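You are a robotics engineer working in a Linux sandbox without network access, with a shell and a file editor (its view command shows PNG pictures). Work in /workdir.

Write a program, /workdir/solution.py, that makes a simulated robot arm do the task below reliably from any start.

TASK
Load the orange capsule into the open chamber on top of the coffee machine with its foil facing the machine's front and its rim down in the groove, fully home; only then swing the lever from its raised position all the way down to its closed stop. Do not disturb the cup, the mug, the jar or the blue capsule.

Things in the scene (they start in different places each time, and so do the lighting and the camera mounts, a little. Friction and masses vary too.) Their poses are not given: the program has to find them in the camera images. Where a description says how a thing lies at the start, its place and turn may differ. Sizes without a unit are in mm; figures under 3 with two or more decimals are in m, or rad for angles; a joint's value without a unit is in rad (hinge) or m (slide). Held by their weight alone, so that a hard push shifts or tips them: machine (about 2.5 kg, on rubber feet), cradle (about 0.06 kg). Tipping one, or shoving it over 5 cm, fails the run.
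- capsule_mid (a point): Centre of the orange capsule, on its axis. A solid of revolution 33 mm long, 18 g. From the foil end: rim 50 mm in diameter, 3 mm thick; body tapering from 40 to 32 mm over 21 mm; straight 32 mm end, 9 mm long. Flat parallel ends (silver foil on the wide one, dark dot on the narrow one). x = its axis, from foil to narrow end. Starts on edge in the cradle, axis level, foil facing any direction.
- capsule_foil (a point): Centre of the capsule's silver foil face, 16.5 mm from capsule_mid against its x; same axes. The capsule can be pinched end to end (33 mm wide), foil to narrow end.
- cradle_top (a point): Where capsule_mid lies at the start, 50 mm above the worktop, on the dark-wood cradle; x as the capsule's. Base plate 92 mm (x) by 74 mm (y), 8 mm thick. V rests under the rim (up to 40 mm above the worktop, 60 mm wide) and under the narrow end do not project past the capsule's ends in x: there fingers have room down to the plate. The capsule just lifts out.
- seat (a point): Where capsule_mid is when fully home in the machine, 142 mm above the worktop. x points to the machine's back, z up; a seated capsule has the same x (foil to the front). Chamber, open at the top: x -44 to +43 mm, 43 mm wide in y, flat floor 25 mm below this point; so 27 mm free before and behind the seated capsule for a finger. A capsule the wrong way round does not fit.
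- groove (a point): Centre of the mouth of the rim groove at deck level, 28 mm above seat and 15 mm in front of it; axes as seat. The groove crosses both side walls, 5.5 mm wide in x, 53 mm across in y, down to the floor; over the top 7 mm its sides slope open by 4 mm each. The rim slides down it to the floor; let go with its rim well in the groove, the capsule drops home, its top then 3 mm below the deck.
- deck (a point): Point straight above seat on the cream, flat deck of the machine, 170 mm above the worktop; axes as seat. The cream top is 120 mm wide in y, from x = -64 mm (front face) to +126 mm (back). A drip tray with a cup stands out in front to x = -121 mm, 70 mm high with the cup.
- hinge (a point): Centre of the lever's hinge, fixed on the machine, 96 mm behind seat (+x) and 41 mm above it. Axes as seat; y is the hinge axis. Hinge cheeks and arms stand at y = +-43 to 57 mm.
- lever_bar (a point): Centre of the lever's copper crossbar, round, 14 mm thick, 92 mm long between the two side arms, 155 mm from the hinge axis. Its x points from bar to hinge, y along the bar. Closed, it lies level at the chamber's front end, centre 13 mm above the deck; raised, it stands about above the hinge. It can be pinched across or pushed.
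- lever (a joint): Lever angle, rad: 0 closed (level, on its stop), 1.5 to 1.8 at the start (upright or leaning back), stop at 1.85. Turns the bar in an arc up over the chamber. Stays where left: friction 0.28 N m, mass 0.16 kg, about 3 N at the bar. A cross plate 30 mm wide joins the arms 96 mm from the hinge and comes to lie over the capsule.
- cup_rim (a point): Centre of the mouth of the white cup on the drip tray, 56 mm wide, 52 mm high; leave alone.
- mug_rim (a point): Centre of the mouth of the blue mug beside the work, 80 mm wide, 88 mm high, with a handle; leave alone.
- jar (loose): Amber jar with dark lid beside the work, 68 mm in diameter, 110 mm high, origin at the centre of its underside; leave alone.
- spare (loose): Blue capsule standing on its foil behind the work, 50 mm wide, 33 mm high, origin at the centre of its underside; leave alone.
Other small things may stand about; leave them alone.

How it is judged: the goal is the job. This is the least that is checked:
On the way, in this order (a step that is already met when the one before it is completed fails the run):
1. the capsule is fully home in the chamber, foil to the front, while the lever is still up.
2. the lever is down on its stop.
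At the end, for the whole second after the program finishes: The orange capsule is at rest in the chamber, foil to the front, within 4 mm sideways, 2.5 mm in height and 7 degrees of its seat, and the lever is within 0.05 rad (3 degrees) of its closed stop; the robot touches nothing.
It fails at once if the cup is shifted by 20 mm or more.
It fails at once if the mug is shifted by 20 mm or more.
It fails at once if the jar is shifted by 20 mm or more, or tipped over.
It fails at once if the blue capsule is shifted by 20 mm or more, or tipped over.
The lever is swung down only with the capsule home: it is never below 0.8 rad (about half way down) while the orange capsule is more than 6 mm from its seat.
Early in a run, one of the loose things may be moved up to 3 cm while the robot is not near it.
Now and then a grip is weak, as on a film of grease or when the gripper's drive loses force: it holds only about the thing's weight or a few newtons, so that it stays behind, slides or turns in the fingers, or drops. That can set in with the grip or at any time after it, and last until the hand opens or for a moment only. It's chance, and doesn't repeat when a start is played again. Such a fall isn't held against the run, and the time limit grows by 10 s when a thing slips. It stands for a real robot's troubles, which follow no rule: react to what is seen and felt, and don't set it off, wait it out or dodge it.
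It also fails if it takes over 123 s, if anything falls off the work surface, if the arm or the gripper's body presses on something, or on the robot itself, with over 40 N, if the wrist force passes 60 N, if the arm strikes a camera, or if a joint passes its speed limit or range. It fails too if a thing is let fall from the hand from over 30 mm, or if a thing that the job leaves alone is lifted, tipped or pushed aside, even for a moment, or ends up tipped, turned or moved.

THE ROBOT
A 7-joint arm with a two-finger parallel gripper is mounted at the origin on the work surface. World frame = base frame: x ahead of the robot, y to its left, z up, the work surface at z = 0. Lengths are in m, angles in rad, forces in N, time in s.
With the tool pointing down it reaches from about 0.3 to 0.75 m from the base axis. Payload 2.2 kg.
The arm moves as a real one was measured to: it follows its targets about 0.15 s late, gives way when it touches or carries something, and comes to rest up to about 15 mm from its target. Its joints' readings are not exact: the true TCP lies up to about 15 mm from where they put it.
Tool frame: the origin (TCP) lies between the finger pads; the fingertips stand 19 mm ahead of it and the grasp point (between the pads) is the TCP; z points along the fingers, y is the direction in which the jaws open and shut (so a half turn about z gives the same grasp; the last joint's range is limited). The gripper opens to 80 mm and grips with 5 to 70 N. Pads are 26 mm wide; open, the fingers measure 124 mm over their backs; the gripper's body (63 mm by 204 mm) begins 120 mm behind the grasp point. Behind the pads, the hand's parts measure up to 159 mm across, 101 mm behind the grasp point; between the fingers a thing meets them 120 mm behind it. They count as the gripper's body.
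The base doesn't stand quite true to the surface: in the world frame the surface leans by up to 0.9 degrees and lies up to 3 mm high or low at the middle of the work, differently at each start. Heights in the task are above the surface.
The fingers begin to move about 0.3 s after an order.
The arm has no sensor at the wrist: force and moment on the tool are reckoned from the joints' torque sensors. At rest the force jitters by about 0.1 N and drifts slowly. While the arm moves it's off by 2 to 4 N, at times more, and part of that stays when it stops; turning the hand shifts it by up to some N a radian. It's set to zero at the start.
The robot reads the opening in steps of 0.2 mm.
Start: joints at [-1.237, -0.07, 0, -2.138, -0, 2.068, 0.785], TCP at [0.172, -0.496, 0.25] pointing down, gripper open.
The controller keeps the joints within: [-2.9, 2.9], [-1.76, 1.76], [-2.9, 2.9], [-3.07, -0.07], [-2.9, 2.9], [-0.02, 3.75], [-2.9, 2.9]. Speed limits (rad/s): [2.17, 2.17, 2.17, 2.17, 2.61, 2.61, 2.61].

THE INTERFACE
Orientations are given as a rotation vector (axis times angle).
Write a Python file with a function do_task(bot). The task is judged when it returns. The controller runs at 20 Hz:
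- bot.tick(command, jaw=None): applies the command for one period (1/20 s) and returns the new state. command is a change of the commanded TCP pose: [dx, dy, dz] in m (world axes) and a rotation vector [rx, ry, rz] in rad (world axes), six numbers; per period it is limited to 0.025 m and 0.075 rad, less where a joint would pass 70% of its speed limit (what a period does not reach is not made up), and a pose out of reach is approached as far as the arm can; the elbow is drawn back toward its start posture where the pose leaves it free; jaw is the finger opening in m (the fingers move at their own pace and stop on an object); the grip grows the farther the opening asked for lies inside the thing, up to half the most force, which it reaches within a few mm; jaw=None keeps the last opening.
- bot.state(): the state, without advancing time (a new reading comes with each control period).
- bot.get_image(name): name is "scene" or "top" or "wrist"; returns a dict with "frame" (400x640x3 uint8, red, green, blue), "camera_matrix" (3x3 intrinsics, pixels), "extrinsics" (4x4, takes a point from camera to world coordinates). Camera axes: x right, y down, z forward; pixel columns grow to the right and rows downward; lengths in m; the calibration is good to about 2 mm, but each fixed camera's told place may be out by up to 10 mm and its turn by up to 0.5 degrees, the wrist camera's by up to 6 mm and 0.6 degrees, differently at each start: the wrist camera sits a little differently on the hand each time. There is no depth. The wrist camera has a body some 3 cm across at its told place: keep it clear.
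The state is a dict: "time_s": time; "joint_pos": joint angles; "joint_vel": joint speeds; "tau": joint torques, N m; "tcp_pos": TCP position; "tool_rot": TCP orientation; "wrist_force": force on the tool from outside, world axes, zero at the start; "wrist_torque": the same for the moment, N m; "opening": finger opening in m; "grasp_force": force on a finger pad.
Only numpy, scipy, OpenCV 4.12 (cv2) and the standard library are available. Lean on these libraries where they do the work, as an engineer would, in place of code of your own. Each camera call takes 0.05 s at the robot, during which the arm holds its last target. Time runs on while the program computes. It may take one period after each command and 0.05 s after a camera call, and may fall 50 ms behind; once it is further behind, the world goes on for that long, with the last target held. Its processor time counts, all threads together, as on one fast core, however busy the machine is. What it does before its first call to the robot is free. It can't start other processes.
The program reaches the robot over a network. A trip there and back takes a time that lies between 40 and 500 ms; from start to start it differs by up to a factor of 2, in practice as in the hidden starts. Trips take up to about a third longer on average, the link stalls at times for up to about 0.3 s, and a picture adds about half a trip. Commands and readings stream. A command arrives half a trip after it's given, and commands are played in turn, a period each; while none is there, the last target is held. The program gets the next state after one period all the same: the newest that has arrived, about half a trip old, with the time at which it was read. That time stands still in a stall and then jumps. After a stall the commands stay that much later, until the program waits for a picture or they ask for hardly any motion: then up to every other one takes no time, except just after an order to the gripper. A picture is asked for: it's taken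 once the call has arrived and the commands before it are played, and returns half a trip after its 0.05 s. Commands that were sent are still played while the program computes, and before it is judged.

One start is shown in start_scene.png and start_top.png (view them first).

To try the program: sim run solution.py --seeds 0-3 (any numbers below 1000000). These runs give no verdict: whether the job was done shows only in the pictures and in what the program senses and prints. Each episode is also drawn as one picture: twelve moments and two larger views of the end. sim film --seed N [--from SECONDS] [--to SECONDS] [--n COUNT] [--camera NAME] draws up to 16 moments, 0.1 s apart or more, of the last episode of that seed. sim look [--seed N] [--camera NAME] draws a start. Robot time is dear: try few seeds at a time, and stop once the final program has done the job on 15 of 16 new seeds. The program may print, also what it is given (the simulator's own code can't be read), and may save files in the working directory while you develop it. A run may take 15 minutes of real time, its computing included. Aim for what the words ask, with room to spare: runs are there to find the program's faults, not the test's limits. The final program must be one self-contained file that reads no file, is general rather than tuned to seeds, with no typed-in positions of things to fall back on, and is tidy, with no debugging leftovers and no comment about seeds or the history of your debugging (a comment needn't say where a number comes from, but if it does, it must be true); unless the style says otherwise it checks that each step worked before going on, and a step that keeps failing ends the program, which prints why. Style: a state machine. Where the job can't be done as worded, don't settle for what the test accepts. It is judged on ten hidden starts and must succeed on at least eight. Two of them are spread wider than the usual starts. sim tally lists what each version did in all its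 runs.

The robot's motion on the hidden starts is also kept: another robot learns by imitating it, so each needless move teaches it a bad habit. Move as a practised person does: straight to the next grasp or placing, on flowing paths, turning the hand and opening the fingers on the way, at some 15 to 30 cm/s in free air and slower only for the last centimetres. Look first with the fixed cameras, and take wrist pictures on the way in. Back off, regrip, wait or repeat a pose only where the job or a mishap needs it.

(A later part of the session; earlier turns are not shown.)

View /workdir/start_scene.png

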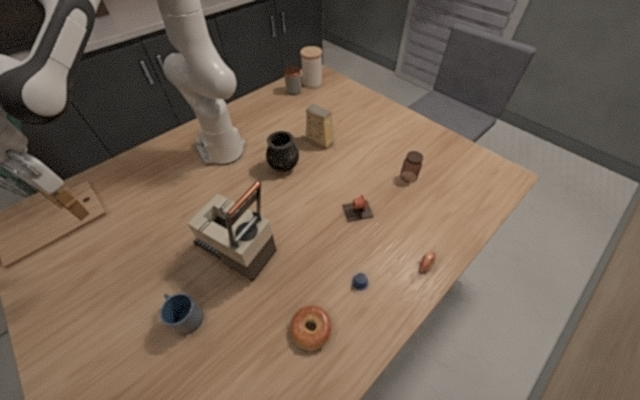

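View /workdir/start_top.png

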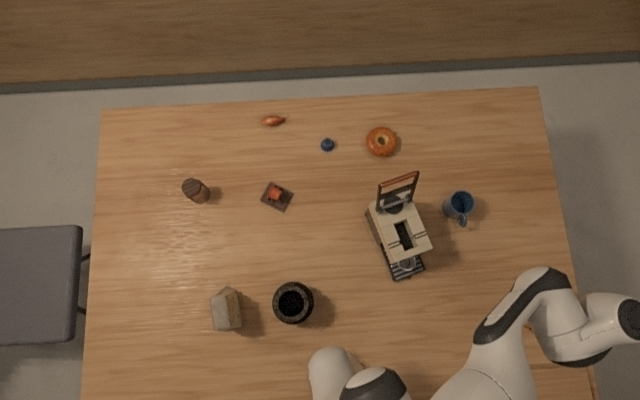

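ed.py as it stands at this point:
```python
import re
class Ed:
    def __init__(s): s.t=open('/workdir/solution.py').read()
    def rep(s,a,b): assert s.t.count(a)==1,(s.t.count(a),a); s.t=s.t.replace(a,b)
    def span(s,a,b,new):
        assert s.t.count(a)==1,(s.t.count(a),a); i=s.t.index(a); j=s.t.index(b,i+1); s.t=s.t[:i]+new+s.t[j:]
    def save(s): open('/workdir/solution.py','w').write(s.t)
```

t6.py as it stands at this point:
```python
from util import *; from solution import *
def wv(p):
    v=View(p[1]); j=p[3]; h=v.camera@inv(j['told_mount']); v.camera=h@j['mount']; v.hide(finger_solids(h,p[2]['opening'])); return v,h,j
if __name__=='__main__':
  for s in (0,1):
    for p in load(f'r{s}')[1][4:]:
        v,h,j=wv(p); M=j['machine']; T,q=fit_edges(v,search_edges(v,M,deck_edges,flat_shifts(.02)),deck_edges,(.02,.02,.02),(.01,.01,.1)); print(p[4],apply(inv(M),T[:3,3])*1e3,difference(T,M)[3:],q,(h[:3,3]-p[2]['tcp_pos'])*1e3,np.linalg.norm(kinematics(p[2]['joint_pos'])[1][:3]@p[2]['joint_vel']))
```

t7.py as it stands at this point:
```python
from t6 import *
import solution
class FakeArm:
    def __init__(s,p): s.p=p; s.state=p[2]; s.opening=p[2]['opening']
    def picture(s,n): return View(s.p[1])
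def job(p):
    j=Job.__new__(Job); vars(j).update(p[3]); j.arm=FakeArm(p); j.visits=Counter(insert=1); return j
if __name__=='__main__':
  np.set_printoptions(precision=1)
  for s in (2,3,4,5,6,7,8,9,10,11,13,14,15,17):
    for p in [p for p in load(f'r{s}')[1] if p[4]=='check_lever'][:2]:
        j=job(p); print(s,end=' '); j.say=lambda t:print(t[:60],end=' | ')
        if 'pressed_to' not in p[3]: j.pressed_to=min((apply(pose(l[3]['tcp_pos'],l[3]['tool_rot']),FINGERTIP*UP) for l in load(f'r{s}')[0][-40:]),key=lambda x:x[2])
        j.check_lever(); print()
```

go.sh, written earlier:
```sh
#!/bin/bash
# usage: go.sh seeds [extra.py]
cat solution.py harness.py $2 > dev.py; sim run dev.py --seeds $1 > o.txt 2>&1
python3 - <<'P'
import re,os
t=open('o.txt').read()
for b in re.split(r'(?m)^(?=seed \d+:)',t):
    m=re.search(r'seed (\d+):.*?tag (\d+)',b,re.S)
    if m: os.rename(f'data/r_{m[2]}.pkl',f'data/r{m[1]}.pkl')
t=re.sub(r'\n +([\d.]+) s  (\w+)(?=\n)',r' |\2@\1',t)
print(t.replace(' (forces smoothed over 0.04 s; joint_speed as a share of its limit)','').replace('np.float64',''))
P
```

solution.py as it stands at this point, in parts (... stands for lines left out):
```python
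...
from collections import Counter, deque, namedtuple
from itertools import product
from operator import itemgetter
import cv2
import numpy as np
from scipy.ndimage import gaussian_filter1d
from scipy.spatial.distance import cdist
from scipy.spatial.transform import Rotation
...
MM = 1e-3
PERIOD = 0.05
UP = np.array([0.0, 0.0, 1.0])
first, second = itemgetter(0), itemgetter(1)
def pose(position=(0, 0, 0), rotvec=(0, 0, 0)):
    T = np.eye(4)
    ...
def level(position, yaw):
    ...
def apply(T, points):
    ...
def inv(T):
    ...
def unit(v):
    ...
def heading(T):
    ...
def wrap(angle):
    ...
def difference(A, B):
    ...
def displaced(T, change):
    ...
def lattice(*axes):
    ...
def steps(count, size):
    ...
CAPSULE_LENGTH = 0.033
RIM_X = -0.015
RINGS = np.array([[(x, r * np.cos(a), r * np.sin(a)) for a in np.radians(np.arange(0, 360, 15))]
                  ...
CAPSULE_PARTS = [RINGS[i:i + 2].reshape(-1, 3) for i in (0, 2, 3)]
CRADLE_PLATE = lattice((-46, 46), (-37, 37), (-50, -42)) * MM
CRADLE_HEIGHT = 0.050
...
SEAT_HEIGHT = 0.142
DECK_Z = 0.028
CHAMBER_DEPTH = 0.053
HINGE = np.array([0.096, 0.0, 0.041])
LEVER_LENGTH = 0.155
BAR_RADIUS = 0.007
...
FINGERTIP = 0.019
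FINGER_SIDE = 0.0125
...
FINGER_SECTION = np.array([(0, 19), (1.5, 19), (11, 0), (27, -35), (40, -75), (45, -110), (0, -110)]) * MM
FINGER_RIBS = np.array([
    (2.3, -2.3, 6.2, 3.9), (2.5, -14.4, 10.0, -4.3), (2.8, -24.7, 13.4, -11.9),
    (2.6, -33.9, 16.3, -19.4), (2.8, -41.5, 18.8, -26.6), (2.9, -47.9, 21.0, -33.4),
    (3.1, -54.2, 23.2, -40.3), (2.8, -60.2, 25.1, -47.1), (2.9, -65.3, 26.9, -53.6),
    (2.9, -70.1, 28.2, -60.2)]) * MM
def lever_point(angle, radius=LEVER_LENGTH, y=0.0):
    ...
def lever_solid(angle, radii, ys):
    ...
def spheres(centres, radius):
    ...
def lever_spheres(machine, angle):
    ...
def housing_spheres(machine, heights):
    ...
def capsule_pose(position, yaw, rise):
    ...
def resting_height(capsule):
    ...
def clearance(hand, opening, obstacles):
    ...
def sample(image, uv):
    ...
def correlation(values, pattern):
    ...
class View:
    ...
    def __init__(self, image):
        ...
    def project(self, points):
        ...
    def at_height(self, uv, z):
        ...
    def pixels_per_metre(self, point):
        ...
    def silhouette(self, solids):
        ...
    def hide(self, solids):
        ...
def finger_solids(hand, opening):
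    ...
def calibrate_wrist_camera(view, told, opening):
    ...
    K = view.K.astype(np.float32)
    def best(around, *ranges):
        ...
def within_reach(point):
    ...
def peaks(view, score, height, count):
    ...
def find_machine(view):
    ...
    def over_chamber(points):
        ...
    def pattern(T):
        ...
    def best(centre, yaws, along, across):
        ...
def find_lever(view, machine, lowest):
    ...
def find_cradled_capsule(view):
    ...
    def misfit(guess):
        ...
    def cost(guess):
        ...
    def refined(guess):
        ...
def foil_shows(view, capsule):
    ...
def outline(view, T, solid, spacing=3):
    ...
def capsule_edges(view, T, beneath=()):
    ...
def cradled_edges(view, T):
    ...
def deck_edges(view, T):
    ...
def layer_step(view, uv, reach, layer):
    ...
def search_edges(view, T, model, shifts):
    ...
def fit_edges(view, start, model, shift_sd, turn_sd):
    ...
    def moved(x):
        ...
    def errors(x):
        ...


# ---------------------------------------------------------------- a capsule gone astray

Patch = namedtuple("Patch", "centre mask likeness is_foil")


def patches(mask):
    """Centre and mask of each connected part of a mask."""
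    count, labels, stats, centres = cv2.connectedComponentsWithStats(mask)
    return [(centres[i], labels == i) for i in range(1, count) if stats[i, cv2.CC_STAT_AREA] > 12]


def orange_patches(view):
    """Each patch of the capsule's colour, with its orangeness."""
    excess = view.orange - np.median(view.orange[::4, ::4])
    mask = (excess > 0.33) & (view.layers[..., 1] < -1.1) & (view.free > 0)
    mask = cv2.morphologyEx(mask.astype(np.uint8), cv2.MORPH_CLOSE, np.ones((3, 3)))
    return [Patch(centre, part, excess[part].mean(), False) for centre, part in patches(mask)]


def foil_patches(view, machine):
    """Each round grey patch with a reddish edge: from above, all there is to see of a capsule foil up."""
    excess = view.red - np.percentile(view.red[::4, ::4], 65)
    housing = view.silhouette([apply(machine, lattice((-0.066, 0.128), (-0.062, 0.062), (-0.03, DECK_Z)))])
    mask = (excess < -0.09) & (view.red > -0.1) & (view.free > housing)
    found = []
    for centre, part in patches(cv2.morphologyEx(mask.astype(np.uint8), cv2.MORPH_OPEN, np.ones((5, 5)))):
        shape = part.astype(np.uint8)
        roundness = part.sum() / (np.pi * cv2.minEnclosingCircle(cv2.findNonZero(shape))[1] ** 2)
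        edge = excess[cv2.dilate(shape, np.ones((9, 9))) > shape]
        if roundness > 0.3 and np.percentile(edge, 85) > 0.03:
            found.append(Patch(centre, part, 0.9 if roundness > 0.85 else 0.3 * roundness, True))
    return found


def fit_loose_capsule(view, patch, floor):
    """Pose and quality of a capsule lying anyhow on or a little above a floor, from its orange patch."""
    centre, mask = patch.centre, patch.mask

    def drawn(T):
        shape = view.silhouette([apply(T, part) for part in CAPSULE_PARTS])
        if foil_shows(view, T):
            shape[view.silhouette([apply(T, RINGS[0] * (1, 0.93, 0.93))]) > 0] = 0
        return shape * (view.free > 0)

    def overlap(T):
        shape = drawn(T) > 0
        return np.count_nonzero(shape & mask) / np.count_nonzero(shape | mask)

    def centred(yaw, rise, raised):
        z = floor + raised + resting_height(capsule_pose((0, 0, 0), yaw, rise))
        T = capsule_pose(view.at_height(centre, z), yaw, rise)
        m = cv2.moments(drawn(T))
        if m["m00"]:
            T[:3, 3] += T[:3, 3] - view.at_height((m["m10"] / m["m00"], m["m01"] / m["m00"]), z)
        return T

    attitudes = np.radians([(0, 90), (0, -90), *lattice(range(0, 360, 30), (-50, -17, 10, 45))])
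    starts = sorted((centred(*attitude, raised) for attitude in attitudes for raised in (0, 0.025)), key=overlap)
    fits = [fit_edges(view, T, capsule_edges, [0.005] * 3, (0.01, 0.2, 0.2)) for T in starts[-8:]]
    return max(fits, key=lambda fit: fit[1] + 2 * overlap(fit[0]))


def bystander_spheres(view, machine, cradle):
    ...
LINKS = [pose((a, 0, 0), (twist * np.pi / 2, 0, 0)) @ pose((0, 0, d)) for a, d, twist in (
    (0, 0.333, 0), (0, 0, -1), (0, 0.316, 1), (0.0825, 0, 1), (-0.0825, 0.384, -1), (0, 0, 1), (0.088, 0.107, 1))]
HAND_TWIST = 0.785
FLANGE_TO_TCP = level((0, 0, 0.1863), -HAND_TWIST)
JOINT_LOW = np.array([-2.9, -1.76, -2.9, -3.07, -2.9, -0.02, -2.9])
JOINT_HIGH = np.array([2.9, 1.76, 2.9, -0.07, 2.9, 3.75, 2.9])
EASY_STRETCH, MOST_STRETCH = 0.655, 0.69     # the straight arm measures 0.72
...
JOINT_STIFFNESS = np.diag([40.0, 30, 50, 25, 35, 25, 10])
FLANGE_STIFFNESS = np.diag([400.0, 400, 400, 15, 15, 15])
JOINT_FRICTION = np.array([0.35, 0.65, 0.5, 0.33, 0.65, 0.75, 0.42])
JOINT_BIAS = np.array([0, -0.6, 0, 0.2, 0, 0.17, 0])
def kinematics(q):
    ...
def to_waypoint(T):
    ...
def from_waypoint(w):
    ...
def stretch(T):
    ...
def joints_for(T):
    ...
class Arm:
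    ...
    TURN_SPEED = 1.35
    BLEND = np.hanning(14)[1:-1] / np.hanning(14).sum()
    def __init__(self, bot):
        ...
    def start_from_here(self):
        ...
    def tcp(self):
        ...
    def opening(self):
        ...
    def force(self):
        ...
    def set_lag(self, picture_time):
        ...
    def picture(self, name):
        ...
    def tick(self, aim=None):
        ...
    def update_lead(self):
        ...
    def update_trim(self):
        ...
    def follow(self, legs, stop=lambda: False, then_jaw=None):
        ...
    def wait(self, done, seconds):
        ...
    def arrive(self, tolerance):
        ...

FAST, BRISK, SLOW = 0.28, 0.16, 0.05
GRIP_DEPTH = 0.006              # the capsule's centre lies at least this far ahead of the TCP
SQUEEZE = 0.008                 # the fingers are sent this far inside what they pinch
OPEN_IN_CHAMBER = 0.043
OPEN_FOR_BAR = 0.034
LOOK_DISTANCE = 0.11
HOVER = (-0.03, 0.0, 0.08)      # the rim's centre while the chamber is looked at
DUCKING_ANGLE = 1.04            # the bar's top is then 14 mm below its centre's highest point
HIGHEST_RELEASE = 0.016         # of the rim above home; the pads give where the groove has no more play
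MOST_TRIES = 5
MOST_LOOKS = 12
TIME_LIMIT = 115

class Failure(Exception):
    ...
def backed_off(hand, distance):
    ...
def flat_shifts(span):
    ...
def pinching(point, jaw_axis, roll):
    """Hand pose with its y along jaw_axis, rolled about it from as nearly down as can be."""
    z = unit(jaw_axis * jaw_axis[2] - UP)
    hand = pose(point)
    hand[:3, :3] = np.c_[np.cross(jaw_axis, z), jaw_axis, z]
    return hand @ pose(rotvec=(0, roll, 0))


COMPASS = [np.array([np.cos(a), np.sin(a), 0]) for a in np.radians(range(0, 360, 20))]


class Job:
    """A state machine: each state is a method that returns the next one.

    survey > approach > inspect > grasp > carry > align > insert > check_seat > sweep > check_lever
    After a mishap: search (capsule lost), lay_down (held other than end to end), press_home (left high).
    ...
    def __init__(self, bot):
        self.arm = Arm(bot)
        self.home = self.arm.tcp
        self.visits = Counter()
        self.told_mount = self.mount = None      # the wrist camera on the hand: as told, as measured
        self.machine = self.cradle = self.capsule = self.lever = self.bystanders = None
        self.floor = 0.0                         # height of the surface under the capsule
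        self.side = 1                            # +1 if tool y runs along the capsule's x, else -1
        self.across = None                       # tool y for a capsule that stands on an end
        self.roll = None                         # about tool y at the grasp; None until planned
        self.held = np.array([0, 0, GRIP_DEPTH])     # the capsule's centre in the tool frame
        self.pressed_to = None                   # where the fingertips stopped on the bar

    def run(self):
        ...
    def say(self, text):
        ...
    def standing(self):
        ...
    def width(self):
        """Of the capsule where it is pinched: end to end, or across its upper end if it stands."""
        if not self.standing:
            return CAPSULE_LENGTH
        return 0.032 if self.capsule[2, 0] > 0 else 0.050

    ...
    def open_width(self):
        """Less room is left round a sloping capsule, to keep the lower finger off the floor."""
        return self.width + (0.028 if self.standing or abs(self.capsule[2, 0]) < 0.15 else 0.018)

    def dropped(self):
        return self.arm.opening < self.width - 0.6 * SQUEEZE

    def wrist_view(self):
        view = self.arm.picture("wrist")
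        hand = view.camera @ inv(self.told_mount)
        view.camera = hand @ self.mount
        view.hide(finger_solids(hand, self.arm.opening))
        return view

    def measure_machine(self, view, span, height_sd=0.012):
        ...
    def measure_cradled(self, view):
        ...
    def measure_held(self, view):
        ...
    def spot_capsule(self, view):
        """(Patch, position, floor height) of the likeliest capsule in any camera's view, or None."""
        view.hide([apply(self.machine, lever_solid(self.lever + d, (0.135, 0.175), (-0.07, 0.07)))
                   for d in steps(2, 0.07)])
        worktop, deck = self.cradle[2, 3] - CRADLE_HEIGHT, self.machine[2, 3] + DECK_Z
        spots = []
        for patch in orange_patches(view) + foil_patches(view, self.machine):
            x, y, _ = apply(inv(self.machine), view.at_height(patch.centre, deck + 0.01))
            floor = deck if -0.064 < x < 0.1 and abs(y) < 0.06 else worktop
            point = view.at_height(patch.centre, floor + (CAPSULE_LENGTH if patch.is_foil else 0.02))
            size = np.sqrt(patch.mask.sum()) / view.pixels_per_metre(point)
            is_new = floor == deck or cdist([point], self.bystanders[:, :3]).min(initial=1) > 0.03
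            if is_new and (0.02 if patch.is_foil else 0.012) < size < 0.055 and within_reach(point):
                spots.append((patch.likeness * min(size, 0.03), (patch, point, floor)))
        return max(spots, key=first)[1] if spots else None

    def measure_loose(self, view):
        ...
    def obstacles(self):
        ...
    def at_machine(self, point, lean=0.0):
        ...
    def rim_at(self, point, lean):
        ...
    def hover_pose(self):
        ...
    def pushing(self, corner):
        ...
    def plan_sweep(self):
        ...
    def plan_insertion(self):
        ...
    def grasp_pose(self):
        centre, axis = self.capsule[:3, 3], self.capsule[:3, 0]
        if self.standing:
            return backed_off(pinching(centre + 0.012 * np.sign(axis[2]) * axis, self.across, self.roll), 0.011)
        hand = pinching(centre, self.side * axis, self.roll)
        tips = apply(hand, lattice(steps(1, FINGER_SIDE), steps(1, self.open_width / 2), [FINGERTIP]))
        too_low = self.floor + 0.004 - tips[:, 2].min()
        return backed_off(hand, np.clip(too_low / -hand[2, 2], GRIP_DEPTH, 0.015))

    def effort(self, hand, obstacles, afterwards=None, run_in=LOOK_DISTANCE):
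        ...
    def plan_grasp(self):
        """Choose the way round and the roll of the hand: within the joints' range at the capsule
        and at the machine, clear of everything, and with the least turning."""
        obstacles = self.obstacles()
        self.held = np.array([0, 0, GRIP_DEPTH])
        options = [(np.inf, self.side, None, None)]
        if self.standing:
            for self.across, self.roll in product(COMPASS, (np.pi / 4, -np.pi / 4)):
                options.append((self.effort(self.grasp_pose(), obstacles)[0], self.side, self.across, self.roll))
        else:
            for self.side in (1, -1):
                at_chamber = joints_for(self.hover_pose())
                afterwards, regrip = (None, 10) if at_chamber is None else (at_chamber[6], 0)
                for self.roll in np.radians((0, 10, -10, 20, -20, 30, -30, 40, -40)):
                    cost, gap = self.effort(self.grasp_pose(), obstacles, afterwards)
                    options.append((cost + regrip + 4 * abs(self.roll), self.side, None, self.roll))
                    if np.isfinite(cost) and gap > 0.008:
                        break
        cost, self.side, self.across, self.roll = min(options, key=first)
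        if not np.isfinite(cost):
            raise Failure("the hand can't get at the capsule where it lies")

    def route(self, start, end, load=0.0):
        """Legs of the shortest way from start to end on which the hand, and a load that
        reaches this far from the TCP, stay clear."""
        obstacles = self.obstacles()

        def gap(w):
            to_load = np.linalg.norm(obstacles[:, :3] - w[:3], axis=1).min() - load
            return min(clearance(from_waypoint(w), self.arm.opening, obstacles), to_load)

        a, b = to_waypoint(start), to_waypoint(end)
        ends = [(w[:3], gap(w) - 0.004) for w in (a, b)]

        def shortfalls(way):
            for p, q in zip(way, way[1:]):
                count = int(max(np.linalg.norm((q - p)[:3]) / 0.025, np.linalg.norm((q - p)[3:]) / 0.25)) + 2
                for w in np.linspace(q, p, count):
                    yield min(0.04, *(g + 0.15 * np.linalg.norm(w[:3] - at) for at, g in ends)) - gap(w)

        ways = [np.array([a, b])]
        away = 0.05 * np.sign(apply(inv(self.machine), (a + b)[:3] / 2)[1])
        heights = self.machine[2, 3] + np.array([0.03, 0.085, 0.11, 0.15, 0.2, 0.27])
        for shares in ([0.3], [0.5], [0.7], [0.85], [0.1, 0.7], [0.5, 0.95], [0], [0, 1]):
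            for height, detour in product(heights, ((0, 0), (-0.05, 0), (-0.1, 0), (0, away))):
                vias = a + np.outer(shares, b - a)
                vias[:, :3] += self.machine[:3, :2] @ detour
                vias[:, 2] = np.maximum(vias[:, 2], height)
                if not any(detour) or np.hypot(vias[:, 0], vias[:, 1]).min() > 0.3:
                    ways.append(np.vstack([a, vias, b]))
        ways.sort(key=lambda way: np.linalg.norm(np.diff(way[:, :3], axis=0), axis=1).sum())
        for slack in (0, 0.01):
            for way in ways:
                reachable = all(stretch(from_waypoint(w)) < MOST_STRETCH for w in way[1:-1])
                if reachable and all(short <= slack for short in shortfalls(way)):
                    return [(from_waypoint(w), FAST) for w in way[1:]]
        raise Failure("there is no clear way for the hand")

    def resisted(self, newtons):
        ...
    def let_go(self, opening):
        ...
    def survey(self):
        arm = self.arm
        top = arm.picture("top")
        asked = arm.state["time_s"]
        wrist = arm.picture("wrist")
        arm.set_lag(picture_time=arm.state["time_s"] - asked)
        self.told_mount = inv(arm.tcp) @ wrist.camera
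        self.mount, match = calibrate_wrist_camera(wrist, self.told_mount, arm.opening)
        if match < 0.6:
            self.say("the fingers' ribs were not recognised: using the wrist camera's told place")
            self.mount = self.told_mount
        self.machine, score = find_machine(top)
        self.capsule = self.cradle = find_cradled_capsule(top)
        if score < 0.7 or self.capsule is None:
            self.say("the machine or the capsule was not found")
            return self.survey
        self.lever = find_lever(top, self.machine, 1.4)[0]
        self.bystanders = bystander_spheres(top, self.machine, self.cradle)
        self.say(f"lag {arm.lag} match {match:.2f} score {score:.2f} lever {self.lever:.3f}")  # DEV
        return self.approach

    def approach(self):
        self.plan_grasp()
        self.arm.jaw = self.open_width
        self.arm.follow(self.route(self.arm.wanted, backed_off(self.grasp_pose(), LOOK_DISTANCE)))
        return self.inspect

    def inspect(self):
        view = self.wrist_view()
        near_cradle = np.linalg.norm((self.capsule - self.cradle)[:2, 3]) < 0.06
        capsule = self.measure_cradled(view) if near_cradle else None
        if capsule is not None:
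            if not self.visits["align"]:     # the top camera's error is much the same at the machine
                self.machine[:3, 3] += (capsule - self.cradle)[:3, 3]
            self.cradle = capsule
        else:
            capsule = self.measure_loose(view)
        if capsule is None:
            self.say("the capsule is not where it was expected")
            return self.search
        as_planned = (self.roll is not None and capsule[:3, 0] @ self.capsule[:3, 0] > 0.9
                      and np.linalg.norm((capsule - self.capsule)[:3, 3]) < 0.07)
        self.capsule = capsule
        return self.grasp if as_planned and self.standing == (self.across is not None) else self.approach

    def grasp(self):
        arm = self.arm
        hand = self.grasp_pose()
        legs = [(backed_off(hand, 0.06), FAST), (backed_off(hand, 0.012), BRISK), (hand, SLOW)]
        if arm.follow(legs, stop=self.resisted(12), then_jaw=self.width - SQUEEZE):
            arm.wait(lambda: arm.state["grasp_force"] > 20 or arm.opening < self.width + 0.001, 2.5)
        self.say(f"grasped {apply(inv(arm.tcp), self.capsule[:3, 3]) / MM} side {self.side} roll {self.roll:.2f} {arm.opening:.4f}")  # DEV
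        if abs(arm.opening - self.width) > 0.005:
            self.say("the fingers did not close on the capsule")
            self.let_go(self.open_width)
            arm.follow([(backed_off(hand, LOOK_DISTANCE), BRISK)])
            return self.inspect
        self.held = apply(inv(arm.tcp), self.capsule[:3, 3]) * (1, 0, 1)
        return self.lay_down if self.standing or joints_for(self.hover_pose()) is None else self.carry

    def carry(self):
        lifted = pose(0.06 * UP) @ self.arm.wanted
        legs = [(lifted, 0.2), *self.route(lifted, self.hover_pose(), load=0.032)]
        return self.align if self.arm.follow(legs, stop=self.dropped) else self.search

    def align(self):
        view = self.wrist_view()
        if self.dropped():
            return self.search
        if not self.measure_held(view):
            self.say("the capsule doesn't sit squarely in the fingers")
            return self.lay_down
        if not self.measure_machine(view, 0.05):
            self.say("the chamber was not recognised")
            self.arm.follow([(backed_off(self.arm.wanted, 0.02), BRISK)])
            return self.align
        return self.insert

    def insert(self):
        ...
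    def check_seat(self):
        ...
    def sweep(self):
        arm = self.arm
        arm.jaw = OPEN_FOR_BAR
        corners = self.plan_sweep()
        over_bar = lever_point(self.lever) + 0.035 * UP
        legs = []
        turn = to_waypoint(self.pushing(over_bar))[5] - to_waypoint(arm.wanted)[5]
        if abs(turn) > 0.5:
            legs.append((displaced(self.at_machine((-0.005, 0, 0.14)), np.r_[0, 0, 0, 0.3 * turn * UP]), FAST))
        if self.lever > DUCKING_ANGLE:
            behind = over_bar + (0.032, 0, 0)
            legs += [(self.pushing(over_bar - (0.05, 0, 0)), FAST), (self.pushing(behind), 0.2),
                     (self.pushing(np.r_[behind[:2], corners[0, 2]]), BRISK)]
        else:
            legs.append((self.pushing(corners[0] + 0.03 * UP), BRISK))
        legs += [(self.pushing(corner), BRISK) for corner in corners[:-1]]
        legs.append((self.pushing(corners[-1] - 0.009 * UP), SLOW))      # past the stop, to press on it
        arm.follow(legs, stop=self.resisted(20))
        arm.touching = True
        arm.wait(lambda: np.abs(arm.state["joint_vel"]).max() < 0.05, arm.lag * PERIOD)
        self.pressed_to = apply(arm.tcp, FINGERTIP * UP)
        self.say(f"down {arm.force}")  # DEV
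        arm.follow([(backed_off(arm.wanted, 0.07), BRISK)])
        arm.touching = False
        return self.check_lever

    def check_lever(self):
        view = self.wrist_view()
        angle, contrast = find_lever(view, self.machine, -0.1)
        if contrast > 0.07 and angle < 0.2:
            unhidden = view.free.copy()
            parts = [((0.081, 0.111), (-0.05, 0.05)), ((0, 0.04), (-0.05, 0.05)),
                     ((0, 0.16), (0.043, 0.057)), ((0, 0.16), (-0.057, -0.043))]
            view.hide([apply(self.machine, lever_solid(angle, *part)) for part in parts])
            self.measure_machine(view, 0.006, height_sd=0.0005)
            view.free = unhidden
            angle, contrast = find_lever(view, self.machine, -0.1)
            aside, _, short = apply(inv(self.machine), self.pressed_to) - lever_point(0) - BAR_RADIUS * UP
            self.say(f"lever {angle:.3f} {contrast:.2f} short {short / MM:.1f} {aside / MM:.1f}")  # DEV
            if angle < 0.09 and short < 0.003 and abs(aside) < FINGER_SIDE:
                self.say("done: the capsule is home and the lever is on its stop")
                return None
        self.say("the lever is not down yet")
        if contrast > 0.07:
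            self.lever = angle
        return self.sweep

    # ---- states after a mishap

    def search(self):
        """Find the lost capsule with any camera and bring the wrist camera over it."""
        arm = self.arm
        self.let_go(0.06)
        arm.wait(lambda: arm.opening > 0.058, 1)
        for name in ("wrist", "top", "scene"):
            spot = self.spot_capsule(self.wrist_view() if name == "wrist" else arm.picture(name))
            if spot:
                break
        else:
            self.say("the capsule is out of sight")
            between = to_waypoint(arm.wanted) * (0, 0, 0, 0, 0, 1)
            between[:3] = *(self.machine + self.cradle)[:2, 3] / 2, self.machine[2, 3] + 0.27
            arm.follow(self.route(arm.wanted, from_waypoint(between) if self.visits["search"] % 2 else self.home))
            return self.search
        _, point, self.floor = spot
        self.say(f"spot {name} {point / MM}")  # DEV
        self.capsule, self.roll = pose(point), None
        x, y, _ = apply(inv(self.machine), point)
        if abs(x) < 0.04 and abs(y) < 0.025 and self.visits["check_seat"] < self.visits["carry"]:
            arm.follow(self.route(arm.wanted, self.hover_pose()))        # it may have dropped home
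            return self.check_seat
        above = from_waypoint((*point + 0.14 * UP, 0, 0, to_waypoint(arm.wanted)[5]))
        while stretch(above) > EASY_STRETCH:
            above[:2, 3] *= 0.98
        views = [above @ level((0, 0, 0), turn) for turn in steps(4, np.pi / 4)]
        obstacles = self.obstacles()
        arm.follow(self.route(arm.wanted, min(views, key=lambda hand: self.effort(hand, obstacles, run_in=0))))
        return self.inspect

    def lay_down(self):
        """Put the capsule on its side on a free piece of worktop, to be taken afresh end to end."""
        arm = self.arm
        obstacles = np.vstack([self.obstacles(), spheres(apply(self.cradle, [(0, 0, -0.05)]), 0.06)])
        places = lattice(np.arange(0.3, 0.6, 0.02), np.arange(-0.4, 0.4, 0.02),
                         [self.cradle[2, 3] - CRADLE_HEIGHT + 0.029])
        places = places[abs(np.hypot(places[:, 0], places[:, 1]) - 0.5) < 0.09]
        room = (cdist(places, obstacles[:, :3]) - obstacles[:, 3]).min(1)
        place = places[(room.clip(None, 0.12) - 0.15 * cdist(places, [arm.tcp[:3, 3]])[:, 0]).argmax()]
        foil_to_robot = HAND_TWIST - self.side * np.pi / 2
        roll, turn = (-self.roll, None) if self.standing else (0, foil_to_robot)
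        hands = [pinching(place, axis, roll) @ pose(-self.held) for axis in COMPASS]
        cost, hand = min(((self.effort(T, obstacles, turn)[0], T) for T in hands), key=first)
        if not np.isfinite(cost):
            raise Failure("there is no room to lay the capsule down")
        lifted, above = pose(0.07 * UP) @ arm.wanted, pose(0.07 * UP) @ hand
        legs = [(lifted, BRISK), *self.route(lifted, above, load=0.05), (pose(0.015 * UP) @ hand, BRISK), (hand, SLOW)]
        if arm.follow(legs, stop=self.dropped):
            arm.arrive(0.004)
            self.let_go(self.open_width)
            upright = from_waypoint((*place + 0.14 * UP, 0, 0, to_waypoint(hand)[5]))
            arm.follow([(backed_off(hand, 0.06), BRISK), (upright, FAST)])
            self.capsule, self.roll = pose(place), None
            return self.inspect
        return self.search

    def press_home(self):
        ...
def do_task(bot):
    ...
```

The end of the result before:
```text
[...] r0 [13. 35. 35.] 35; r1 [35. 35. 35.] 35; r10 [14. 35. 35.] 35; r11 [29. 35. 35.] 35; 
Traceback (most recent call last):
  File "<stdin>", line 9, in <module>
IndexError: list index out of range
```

```bash
cd /workdir; python3 - <<'E'
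from ed import *
e=Ed()
e.rep('''    def approach(self):
        self.plan_grasp()
''','''    def approach(self):
''')
e.rep('''# DEV
        return self.approach
''','''# DEV
        self.plan_grasp()
        return self.approach
''')
e.span("        as_planned =","    def grasp(self)",'''        as_planned = self.roll is not None and capsule[:3, 0] @ self.capsule[:3, 0] > 0.95
        self.capsule = capsule
        if not as_planned or self.standing != (self.across is not None):
            self.plan_grasp()
        to_go = difference(backed_off(self.grasp_pose(), LOOK_DISTANCE), self.arm.wanted)
        lined_up = np.linalg.norm(to_go[:3]) < 0.07 and np.linalg.norm(to_go[3:]) < 0.35
        return self.grasp if lined_up else self.approach

''')
e.rep('''        hand = self.grasp_pose()
        legs = [(backed''','''        arm.jaw = self.open_width
        hand = self.grasp_pose()
        legs = [(backed''')
e.span("    def carry(self)","    def align",'''    def carry(self):
        arm = self.arm
        lifted = pose(0.06 * UP) @ self.grasp_pose()

        def just_lifted():
            return np.linalg.norm((arm.wanted - lifted)[:2, 3]) < 0.005

        legs = [(lifted, 0.2), *self.route(lifted, self.hover_pose(), load=0.032)]
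        if arm.follow(legs, stop=lambda: self.dropped() or (self.slack() and just_lifted())):
            return self.align
        return self.regrip if np.linalg.norm((arm.wanted - lifted)[:3, 3]) < 0.08 else self.search

''')
e.rep("    def wrist_view",'''    def slack(self):
        return self.arm.state["grasp_force"] < 2

    def wrist_view''')
e.rep("    def search(self):",'''    def regrip(self):
        """The grip went slack at the lift: set the capsule back, if it came along, and take it afresh."""
        arm = self.arm
        hand = self.grasp_pose()
        if not self.dropped():
            if not self.slack():
                return self.carry
            arm.follow([(pose(0.04 * UP) @ hand, BRISK), (hand, SLOW)], stop=self.dropped)
            arm.arrive(0.004)
        self.let_go(self.open_width)
        arm.follow([(backed_off(hand, LOOK_DISTANCE), BRISK)])
        return self.inspect

    def search(self):''')
e.rep("After a mishap: search (capsule lost), lay_down (held other than end to end), press_home (left high).","After a mishap: regrip (grip slack), search (capsule lost), lay_down (held in a way that\n    can't go in), press_home (capsule left hanging in the groove).")
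e.rep("for slack in (0, 0.01):","for allowed in (0, 0.01):"); e.rep("short <= slack","short <= allowed")
e.span("        legs.append((self.pushing(corners[-1] - 0.009","        self.pressed_to = apply",'''        legs.append((self.pushing(corners[-1] - 0.011 * UP), SLOW))      # past the stop, to press on it
        on_stop = self.resisted(4)
        arm.follow(legs, stop=self.resisted(20))
        arm.touching = True
        arm.wait(lambda: np.abs(arm.state["joint_vel"]).max() < 0.05, arm.lag * PERIOD + 0.4)
        if not arm.wait(on_stop, 0.3):
            arm.follow([(backed_off(arm.wanted, -0.006), SLOW)])
            arm.wait(on_stop, arm.lag * PERIOD)
''')
e.rep("self.pressed_to = apply(arm.tcp, FINGERTIP * UP)","self.pressed_to = apply(arm.tcp, FINGERTIP * UP) if on_stop() else None")
e.rep("if contrast > 0.07 and angle < 0.2:","if self.pressed_to is not None and contrast > 0.07 and angle < 0.2:")
e.rep("# where the fingertips stopped on the bar","# where the fingertips met the lever's stop")
e.rep("""        arm.follow([(backed_off(arm.wanted, 0.07), BRISK)])
        arm.touching = False""","""        arm.follow([(backed_off(arm.tcp, 0.065), BRISK)])
        arm.touching = False""")
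e.save()
E
(cat drop.py; echo "_WHEN=('insert',0,14)") > x.py; ./go.sh 26-29 x.py | grep -v -e drawn -e "s  lag"
cat > x.py <<'E'

_in=Job.insert;_sw=Job.sweep
def insert(s):
    if s.visits['insert']==1: s.machine=s.machine@pose((0.010,0,0))
    return _in(s)
def sweep(s):
    if s.visits['sweep']==1:
        p=Job.plan_sweep; s.plan_sweep=lambda:p(s)[:8]; n=_sw(s); del s.plan_sweep; return n
    return _sw(s)
Job.insert=insert;Job.sweep=sweep
E
./go.sh 30 x.py | grep -v -e drawn
```

```text
seed 26: ran (22.68 s, 0.23 s of it while the program computed)
  peaks: {'wrist_N': 16.34, 'joint_speed': 0.56}
  printed: |survey@0.00
      4.88 s  capsule [(1.0), (0.51)] [ 23.8  -2.4   3.5  -4.6 -19.5  27. ] |grasp@4.88
      6.92 s  grasped [ 0.2 -0.9  5. ] side 1 roll 0.00 0.0322 |carry@6.92 |align@9.94
     10.38 s  held [-3.1 -0.1  7.3] [ 0.2 -0.   5. ] 1.00
     10.38 s  machine [ -5.3 -12.9   1.6  -2.4   5.5  33.1] 0.99 |insert@10.38
        DROP at 8
     13.05 s  in [ 0.2  2.1 13.5  9.5  0.9 -3.6] lean 2.0 h 0.003 reached 0.0170 |check_seat@14.71
     15.11 s  machine [-1.   0.1 -0.4  1.3 -3.8 -0.7] 1.00
     15.11 s  seat [-0.3 -0.2  2. ] 1.00 |sweep@15.11
     19.82 s  down [-2.3  1.1  8.6] |check_lever@20.87
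     21.27 s  machine [-1.6  0.2  0.   0.7 -1.3 -9.4] 0.80
     21.27 s  lever -0.005 0.25 short -1.8 1.1
     21.27 s  done: the capsule is home and the lever is on its stop
    tag 3937427
seed 27: ran (39.93 s, 3.3 s of it while the program computed)
  peaks: {'wrist_N': 21.68, 'joint_speed': 0.38}
  printed: |survey@0.00
      3.70 s  capsule [(1.0), (0.51)] [  2.8  -5.3   5.2 -11.   -9.4  54.3] |grasp@3.70
      5.96 s  grasped [-0.1  0.2  5. ] side 1 roll 0.00 0.0312 |carry@5.96 |align@8.30
      8.96 s  held [-2.2  0.3  6.8] [-0.1  0.   5. ] 1.00
      8.96 s  machine [ 0.4  0.5 -0.9  0.7  4.6 17. ] 0.93 |insert@8.96
        DROP at 2
     11.56 s  in [ 1.8  0.  35.2 -0.6 -5.7  1.7] lean 0.5 h 0.003 reached 0.0383 |check_seat@13.28
     13.95 s  machine [ 0.8 -0.4 -1.  -1.2 -5.7  5.8] 0.83
     13.95 s  seat [0. 0. 0.] 0.00
     13.95 s  seat [ 0.  -0.2 14.7] 0.04
     13.95 s  seat [-0.  -0.7 24.6] 0.21
     13.95 s  seat [-0.3  0.1 30.9] 0.19
     13.95 s  the capsule is not in the groove |search@13.95
     16.84 s  the capsule is out of sight |search@18.43
     20.65 s  the capsule is out of sight |search@23.41
     25.43 s  the capsule is out of sight |search@28.23
     30.34 s  the capsule is out of sight |search@32.92
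     35.29 s  the capsule is out of sight
    Stopped: 'search' keeps having to be repeated
    tag 5974790
seed 28: ran (43.68 s, 4.88 s of it while the program computed)
  peaks: {'wrist_N': 25.23, 'joint_speed': 0.42}
  printed: |survey@0.00
      5.19 s  capsule [(0.99), (0.53)] [ 19.  -13.1   7.9  10.8 -33.7  21.3] |grasp@5.19
      7.32 s  grasped [1.1 0.1 6.1] side -1 roll 0.00 0.0328 |carry@7.32 |regrip@7.89 |carry@7.89 |align@11.07
     11.59 s  held [0.9 0.5 6.2] [1.1 0.  6.1] 1.00
     11.59 s  machine [-10.7  -3.9  -5.6  -4.4  -0.7  12.5] 0.90 |insert@11.59
        DROP at 0
     13.97 s  in [  3.2  -0.2  41.8   0.8 -16.7  -1.2] lean 0.5 h 0.003 reached 0.0449 |check_seat@15.57
     16.07 s  machine [  0.4  -0.3   2.3   3.9   3.3 -10.8] 0.88
     16.07 s  seat [0. 0. 0.] 0.00
     16.07 s  seat [ 0.  0. 12.] 0.00
     16.07 s  seat [-0.   0.1 24.5] 0.02
     16.07 s  seat [ 0.  -0.  35.9] 0.03
     16.07 s  the capsule is not in the groove |search@16.07
     18.59 s  the capsule is out of sight |search@20.43
     22.64 s  the capsule is out of sight |search@26.09
     27.79 s  the capsule is out of sight |search@31.26
     33.23 s  the capsule is out of sight |search@36.64
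     38.47 s  the capsule is out of sight
    Stopped: 'search' keeps having to be repeated
    tag 6310448
seed 29: ran (68.46 s, 31.77 s of it while the program computed)
  peaks: {'wrist_N': 13.24, 'joint_speed': 0.38}
  printed: |survey@0.00
      4.96 s  capsule [(1.0), (0.53)] [ 16.3   0.8   2.9 -13.8 -16.9  18.1] |grasp@4.96
      7.13 s  grasped [ 0.4 -0.4  5.2] side 1 roll 0.00 0.0312 |carry@7.13 |align@9.88
     10.57 s  held [-1.  -0.   6.4] [ 0.4 -0.   5.2] 1.00
     10.57 s  machine [-12.2 -10.9   8.5  -4.9  -9.   11. ] 1.00 |insert@10.57
        DROP at 0
     12.87 s  in [ 1.   0.8 24.   0.9 -6.9 -0.6] lean 6.5 h 0.013 reached 0.0387 |check_seat@14.41
     14.92 s  machine [-1.2  0.2  0.7  0.7  3.4  0.8] 0.90
     14.92 s  seat [ 0.  -0.2  2.7] 0.03
     14.92 s  seat [-0.   0.1 11.3] 0.03
     14.92 s  seat [ 0.4  0.2 25. ] 0.14
     14.92 s  seat [-0.6 -0.1 28.3] 0.17
     14.92 s  the capsule is not in the groove |search@14.92
     23.19 s  the capsule is out of sight |search@25.09
     32.52 s  the capsule is out of sight |search@35.36
     42.84 s  the capsule is out of sight |search@45.79
     53.30 s  the capsule is out of sight |search@56.21
     63.87 s  the capsule is out of sight
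    Stopped: 'search' keeps having to be repeated
    tag 4737587
4 run

seed 30: ran (30.13 s, 0.28 s of it while the program computed)
  peaks: {'wrist_N': 19.26, 'joint_speed': 0.5}
  printed: |survey@0.00
      0.78 s  lag 9 match 0.89 score 0.95 lever 1.550 |approach@0.78 |inspect@4.16
      4.69 s  capsule [(1.0), (0.46)] [ 17.9   2.7   2.5  -2.6 -21.6  33. ] |grasp@4.69
      6.78 s  grasped [0.5 1.7 7.3] side -1 roll 0.00 0.0322 |carry@6.78 |align@10.18
     10.68 s  held [2.6 0.3 7.9] [0.5 0.  7.3] 1.00
     10.68 s  machine [ -2.5  -7.2   5.5  -0.4 -14.3  -8.4] 1.00 |insert@10.68
     13.27 s  in [  0.6   1.6  18.9   4.6  -5.4 -13.7] lean 7.0 h 0.014 reached 0.0351
     13.27 s  the rim did not go down the groove |align@14.21
     14.65 s  held [2.5 0.3 8. ] [2.6 0.  7.9] 1.00
     14.65 s  machine [-10.5  -1.1  -0.4   0.1  -0.2   1.7] 1.00 |insert@14.65
     16.37 s  in [-0.7  0.7  2.7  1.8  5.4 10.5] lean 7.0 h 0.014 reached 0.0190 |check_seat@18.04
     18.59 s  machine [ 0.3 -0.1 -0.1  0.   1.1  0.9] 1.00
     18.59 s  seat [ 1.1 -0.8 -1. ] 1.00 |sweep@18.59
     23.88 s  down [-2.7 -2.7  2.8] |check_lever@24.92
     25.42 s  the lever is not down yet |sweep@25.42
     27.21 s  down [-4.6 -0.2  8.3] |check_lever@28.21
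     28.67 s  machine [  0.6  -1.1  -0.1  -1.3  11.4 -11. ] 1.00
     28.67 s  lever 0.015 0.22 short -5.1 0.2
     28.67 s  done: the capsule is home and the lever is on its stop
    tag 6083785
1 run
```

```bash
cd /workdir; python3 - <<'E'
from t6 import *
ims=[]
for s in (27,28,29):
    p=[x for x in load(f'r{s}')[1] if x[0]=='wrist' and x[4] in('check_seat','search')]
    ims+=[cv2.resize(p[1][1]['frame'][110:310,190:510],None,fx=2,fy=2),p[2][1]['frame']]
grid(ims,2)
log,p,n=load('r28'); k=[x[0] for x in n if x[1]=='carry'][0]; print([(round(l[3]['opening'],4),round(l[3]['grasp_force'])) for l in log[k-2:k+5]])
E
```

View /workdir/m.png

```text
[(0.0354, 0), (0.0328, 1), (0.0312, 35), (0.0312, 35), (0.0312, 35), (0.0312, 35), (0.0328, 3)]
```

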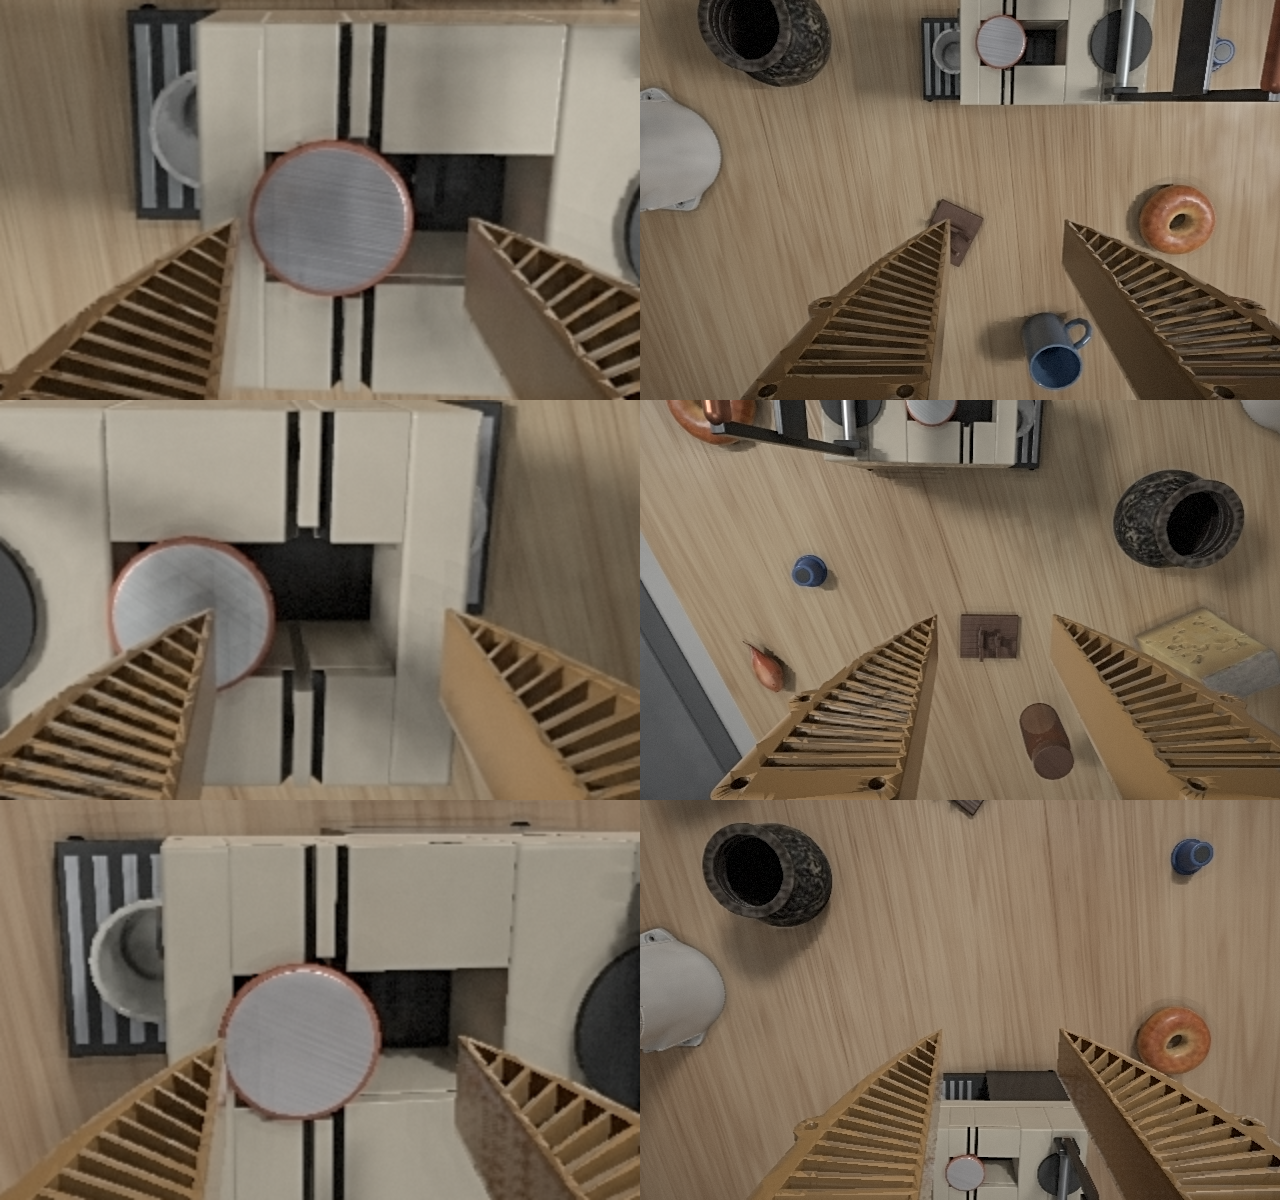

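```bash
cd /workdir; python3 - <<'E'
from ed import *
e=Ed()
e.rep("HOVER = (-0.03, 0.0, 0.08)      #","HOVER = (-0.023, 0.0, 0.087)    #")
e.span("def foil_patches","def fit_loose",'''def foil_patches(view):
    """Each round grey patch with a reddish edge: from above, all there is to see of a capsule foil up."""
    excess = view.red - np.percentile(view.red[::4, ::4], 65)
    mask = (excess < -0.09) & (view.red > -0.1) & (view.layers[..., 0] > 1.8) & (view.free > 0)
    mask = cv2.morphologyEx(mask.astype(np.uint8), cv2.MORPH_OPEN, np.ones((5, 5)))
    reddest_nearby = cv2.dilate(excess, np.ones((9, 9)))
    found = []
    for contour in cv2.findContours(mask, cv2.RETR_LIST, cv2.CHAIN_APPROX_NONE)[0]:
        centre, radius = cv2.minEnclosingCircle(contour)
        area = -cv2.contourArea(contour, oriented=True)          # negative for a hole
        roundness = area / (np.pi * radius ** 2)
        edge = np.median(sample(reddest_nearby, contour[:, 0]))
        if (roundness > 0.8 and edge > 0.03) or (roundness > 0.3 and edge > 0.1):
            part = cv2.drawContours(np.zeros_like(mask), [contour], 0, 1, cv2.FILLED) > 0
            found.append(Patch(centre, part, 0.9 if roundness > 0.8 else 0.3 * roundness, True))
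    return found


''')
e.span("def patches(mask)","def orange_patches","")
e.rep("    return [Patch(centre, part, excess[part].mean(), False) for centre, part in patches(mask)]","""    count, labels, stats, centres = cv2.connectedComponentsWithStats(mask)
    return [Patch(centres[i], labels == i, excess[labels == i].mean(), False)
            for i in range(1, count) if stats[i, cv2.CC_STAT_AREA] > 12]""")
e.span("        view.hide([apply(self.machine, lever_solid(self.lever + d","            size = np.sqrt",'''        bar = [lever_solid(self.lever + d, (0.135, 0.175), (-0.07, 0.07)) for d in steps(2, 0.07)]
        cup = lattice((-0.125, -0.064), (-0.032, 0.032), [0.07 - SEAT_HEIGHT])
        top = lattice((-0.064, 0.126), (-0.06, 0.06), [DECK_Z])
        view.hide([apply(self.machine, solid) for solid in bar])
        view.free[view.silhouette([apply(self.machine, cup)]) > view.silhouette([apply(self.machine, top)])] = 0
        worktop, deck = self.cradle[2, 3] - CRADLE_HEIGHT, self.machine[2, 3] + DECK_Z
        spots = []
        for patch in orange_patches(view) + foil_patches(view):
            x, y, _ = apply(inv(self.machine), view.at_height(patch.centre, deck + 0.01))
            floor = deck if -0.064 < x < 0.1 and abs(y) < 0.06 else worktop
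            hangs_by_rim = abs(x) < 0.035 and abs(y) < 0.015
            foil_height = 0.003 if hangs_by_rim else CAPSULE_LENGTH
            point = view.at_height(patch.centre, floor + (foil_height if patch.is_foil else 0.02))
''')
e.rep('''        if self.standing:
            return backed_off(pinching(centre + 0.012 * np.sign(axis[2]) * axis, self.across, self.roll), 0.011)
''','''        if self.standing:
            upper_end = centre + (RIM_X if self.foil_up else 0.012) * axis
            return backed_off(pinching(upper_end, self.across, self.roll), FINGERTIP - 0.006)
''')
e.rep('''    @property
    def width''','''    @property
    def foil_up(self):
        return self.capsule[2, 0] < -0.8

    @property
    def width''')
e.rep("return 0.032 if self.capsule[2, 0] > 0 else 0.050","return 0.050 if self.foil_up else 0.032")
e.rep("product(COMPASS, (np.pi / 4, -np.pi / 4))","product(COMPASS, [0] if self.foil_up else [np.pi / 4, -np.pi / 4])")
e.span("        foil_to_robot =","        cost, hand = min",'''        if self.standing:       # tilted this far, it comes to rest on its side
            rolls, turn = np.radians((55, -55)) if self.foil_up else [-self.roll], None
        else:                   # with its foil to the robot, it can be taken to the chamber
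            rolls, turn = [0], HAND_TWIST - self.side * np.pi / 2
        hands = [pinching(place, axis, roll) @ pose(-self.held) for axis, roll in product(COMPASS, rolls)]
''')
e.rep('''            arm.wait(lambda: arm.state["grasp_force"] > 20 or arm.opening < self.width + 0.001, 2.5)
''','''            arm.wait(lambda: arm.state["grasp_force"] > 30 or arm.opening < self.width + 0.001, 2.5)
            arm.wait(lambda: not self.slack(), 0.4)
''')
e.save()
E
python3 - <<'E'
from t7 import *
import time
for s in (16,27,28,29,20,15):
    pics=load(f'r{s}')[1]
    for p in [p for p in pics if p[4]=='search'][:7]:
        j=job(p); t=time.time(); r=j.spot_capsule(j.wrist_view() if p[0]=='wrist' else View(p[1]))
        print(s,p[0],None if r is None else (r[0].is_foil,round(r[0].likeness,2),(apply(inv(j.machine),r[1])*1e3).round()),round(time.time()-t,2))
E
(cat drop.py; echo "_WHEN=('insert',0,1)") > x.py; ./go.sh 27-29 x.py | grep -v -e drawn -e "s  lag"
```

```text
16 wrist None 0.03
16 top None 0.04
16 scene None 0.01
16 wrist None 0.01
16 top None 0.07
16 scene None 0.01
16 wrist None 0.01
27 wrist (True, 0.9, array([-23.,   1.,  31.])) 0.01
27 top None 0.06
27 scene None 0.11
27 wrist (True, 0.9, array([-24.,  -4.,  31.])) 0.01
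27 top None 0.06
27 scene None 0.03
27 wrist None 0.01
28 wrist (True, 0.17, array([21.,  2., 31.])) 0.01
28 top None 0.09
28 scene None 0.01
28 wrist None 0.01
28 top None 0.09
28 scene None 0.01
28 wrist None 0.0
29 wrist (True, 0.9, array([-23.,   0.,  31.])) 0.01
29 top None 0.07
29 scene None 0.04
29 wrist None 0.01
29 top None 0.07
29 scene None 0.03
29 wrist None 0.01
20 wrist (False, np.float32(0.6), array([  48., -131., -122.])) 0.01
seed 27: ran (18.52 s, 0.53 s of it while the program computed)
  peaks: {'wrist_N': 26.43, 'joint_speed': 0.38}
  printed: |survey@0.00
      3.70 s  capsule [(1.0), (0.5)] [  2.6  -5.2   4.7 -11.1 -10.8  54.3] |grasp@3.70
      6.00 s  grasped [0.  0.2 4.9] side 1 roll 0.00 0.0312 |carry@6.00 |align@8.30
      8.97 s  held [-2.1  0.3  6.4] [0.  0.  4.9] 1.00
      8.97 s  machine [ 0.3 -0.  -1.1  1.7  3.6 11.7] 0.92 |insert@8.97
        DROP at 0
     11.51 s  in [ 2.1  0.7 44.   0.2 -7.8  1.1] lean 0.5 h 0.003 reached 0.0471 |check_seat@13.21
     13.85 s  machine [ 0.6 -0.  -0.1 -1.4 -0.1 10. ] 0.87
     13.85 s  seat [ 0.5 -0.6 10.8] 0.15
     13.85 s  seat [ 0.1 -0.  13.1] 0.15
     13.85 s  seat [-0.4  0.7 16. ] 0.31
     13.85 s  seat [ 1.2  1.1 42.6] 0.33
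     13.85 s  the capsule is not in the groove |search@13.85
     15.36 s  spot wrist [538.4  70.3 193.5] |inspect@16.33
     16.89 s  loose [531.7  62.  190.9] rise -42 yaw -7 gap -5.5 0.67
    Stopped: the hand can't get at the capsule where it lies
    tag 5974790
seed 28: ran (27.44 s, 0.38 s of it while the program computed)
  peaks: {'wrist_N': 13.29, 'joint_speed': 0.53}
  printed: |survey@0.00
      5.19 s  capsule [(0.99), (0.53)] [ 19.  -13.1   7.9  10.8 -33.7  21.3] |grasp@5.19
      7.36 s  grasped [0.9 0.1 6.1] side -1 roll 0.00 0.0312 |carry@7.36 |align@10.59
     11.07 s  held [1.5 0.4 9.2] [0.9 0.  6.1] 0.95
     11.07 s  machine [-11.   -4.2  -5.8  -4.   -1.1  12.5] 0.93 |insert@11.07
        DROP at 0
     13.39 s  in [ 2.1  2.  30.4  5.9 -6.4 -2. ] lean 0.5 h 0.003 reached 0.0335 |check_seat@14.94
     15.46 s  machine [ 0.7 -0.3  1.7 -1.6 -1.5 -9.5] 0.87
     15.46 s  seat [ 2.  -2.   5.8] 0.93 |sweep@15.46
     21.70 s  down [7.9 0.5 5.8] |check_lever@22.75
     23.26 s  machine [ 1.1 -1.9 -0.   5.7  2.6 -2.9] 1.00
     23.26 s  lever 0.040 0.16 short -5.8 12.6
     23.26 s  the lever is not down yet |sweep@23.26
     24.44 s  down [-3.2  0.2 12.4] |check_lever@25.52
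     26.01 s  machine [-0.3 -0.4 -0.1 -0.7 -1.8 -1.3] 0.98
     26.01 s  lever 0.040 0.22 short -2.2 0.1
     26.01 s  done: the capsule is home and the lever is on its stop
    tag 6310448
seed 29: ran (27.0 s, 0.29 s of it while the program computed)
  peaks: {'wrist_N': 16.29, 'joint_speed': 0.54}
  printed: |survey@0.00
      4.96 s  capsule [(1.0), (0.53)] [ 16.3   0.8   2.9 -13.8 -16.9  18.1] |grasp@4.96
      7.19 s  grasped [ 0.4 -0.4  5.2] side 1 roll 0.00 0.0312 |carry@7.19 |align@9.97
     10.60 s  held [-0.9 -0.   6.3] [ 0.4 -0.   5.2] 1.00
     10.60 s  machine [-12.3 -11.4   8.1  -4.   -9.1  10.1] 0.96 |insert@10.60
        DROP at 0
     12.89 s  in [-2.   0.6 22.8  2.9  2.1 -0. ] lean 6.5 h 0.013 reached 0.0374 |check_seat@14.44
     14.94 s  machine [-1.   0.2  0.5 -0.3  2.1  0.2] 0.99
     14.94 s  seat [ 0.  -1.3 14.3] 0.32
     14.94 s  seat [ 1.7  1.1 20.7] 0.77 |press_home@14.94
     18.49 s  pressed -2.9 |sweep@19.43
     24.04 s  down [-6.2  1.5  7. ] |check_lever@25.09
     25.56 s  machine [ -0.7  -1.1   0.    5.1   6.8 -15.9] 0.78
     25.56 s  lever 0.025 0.23 short -3.0 0.9
     25.56 s  done: the capsule is home and the lever is on its stop
    tag 4737587
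3 run
```

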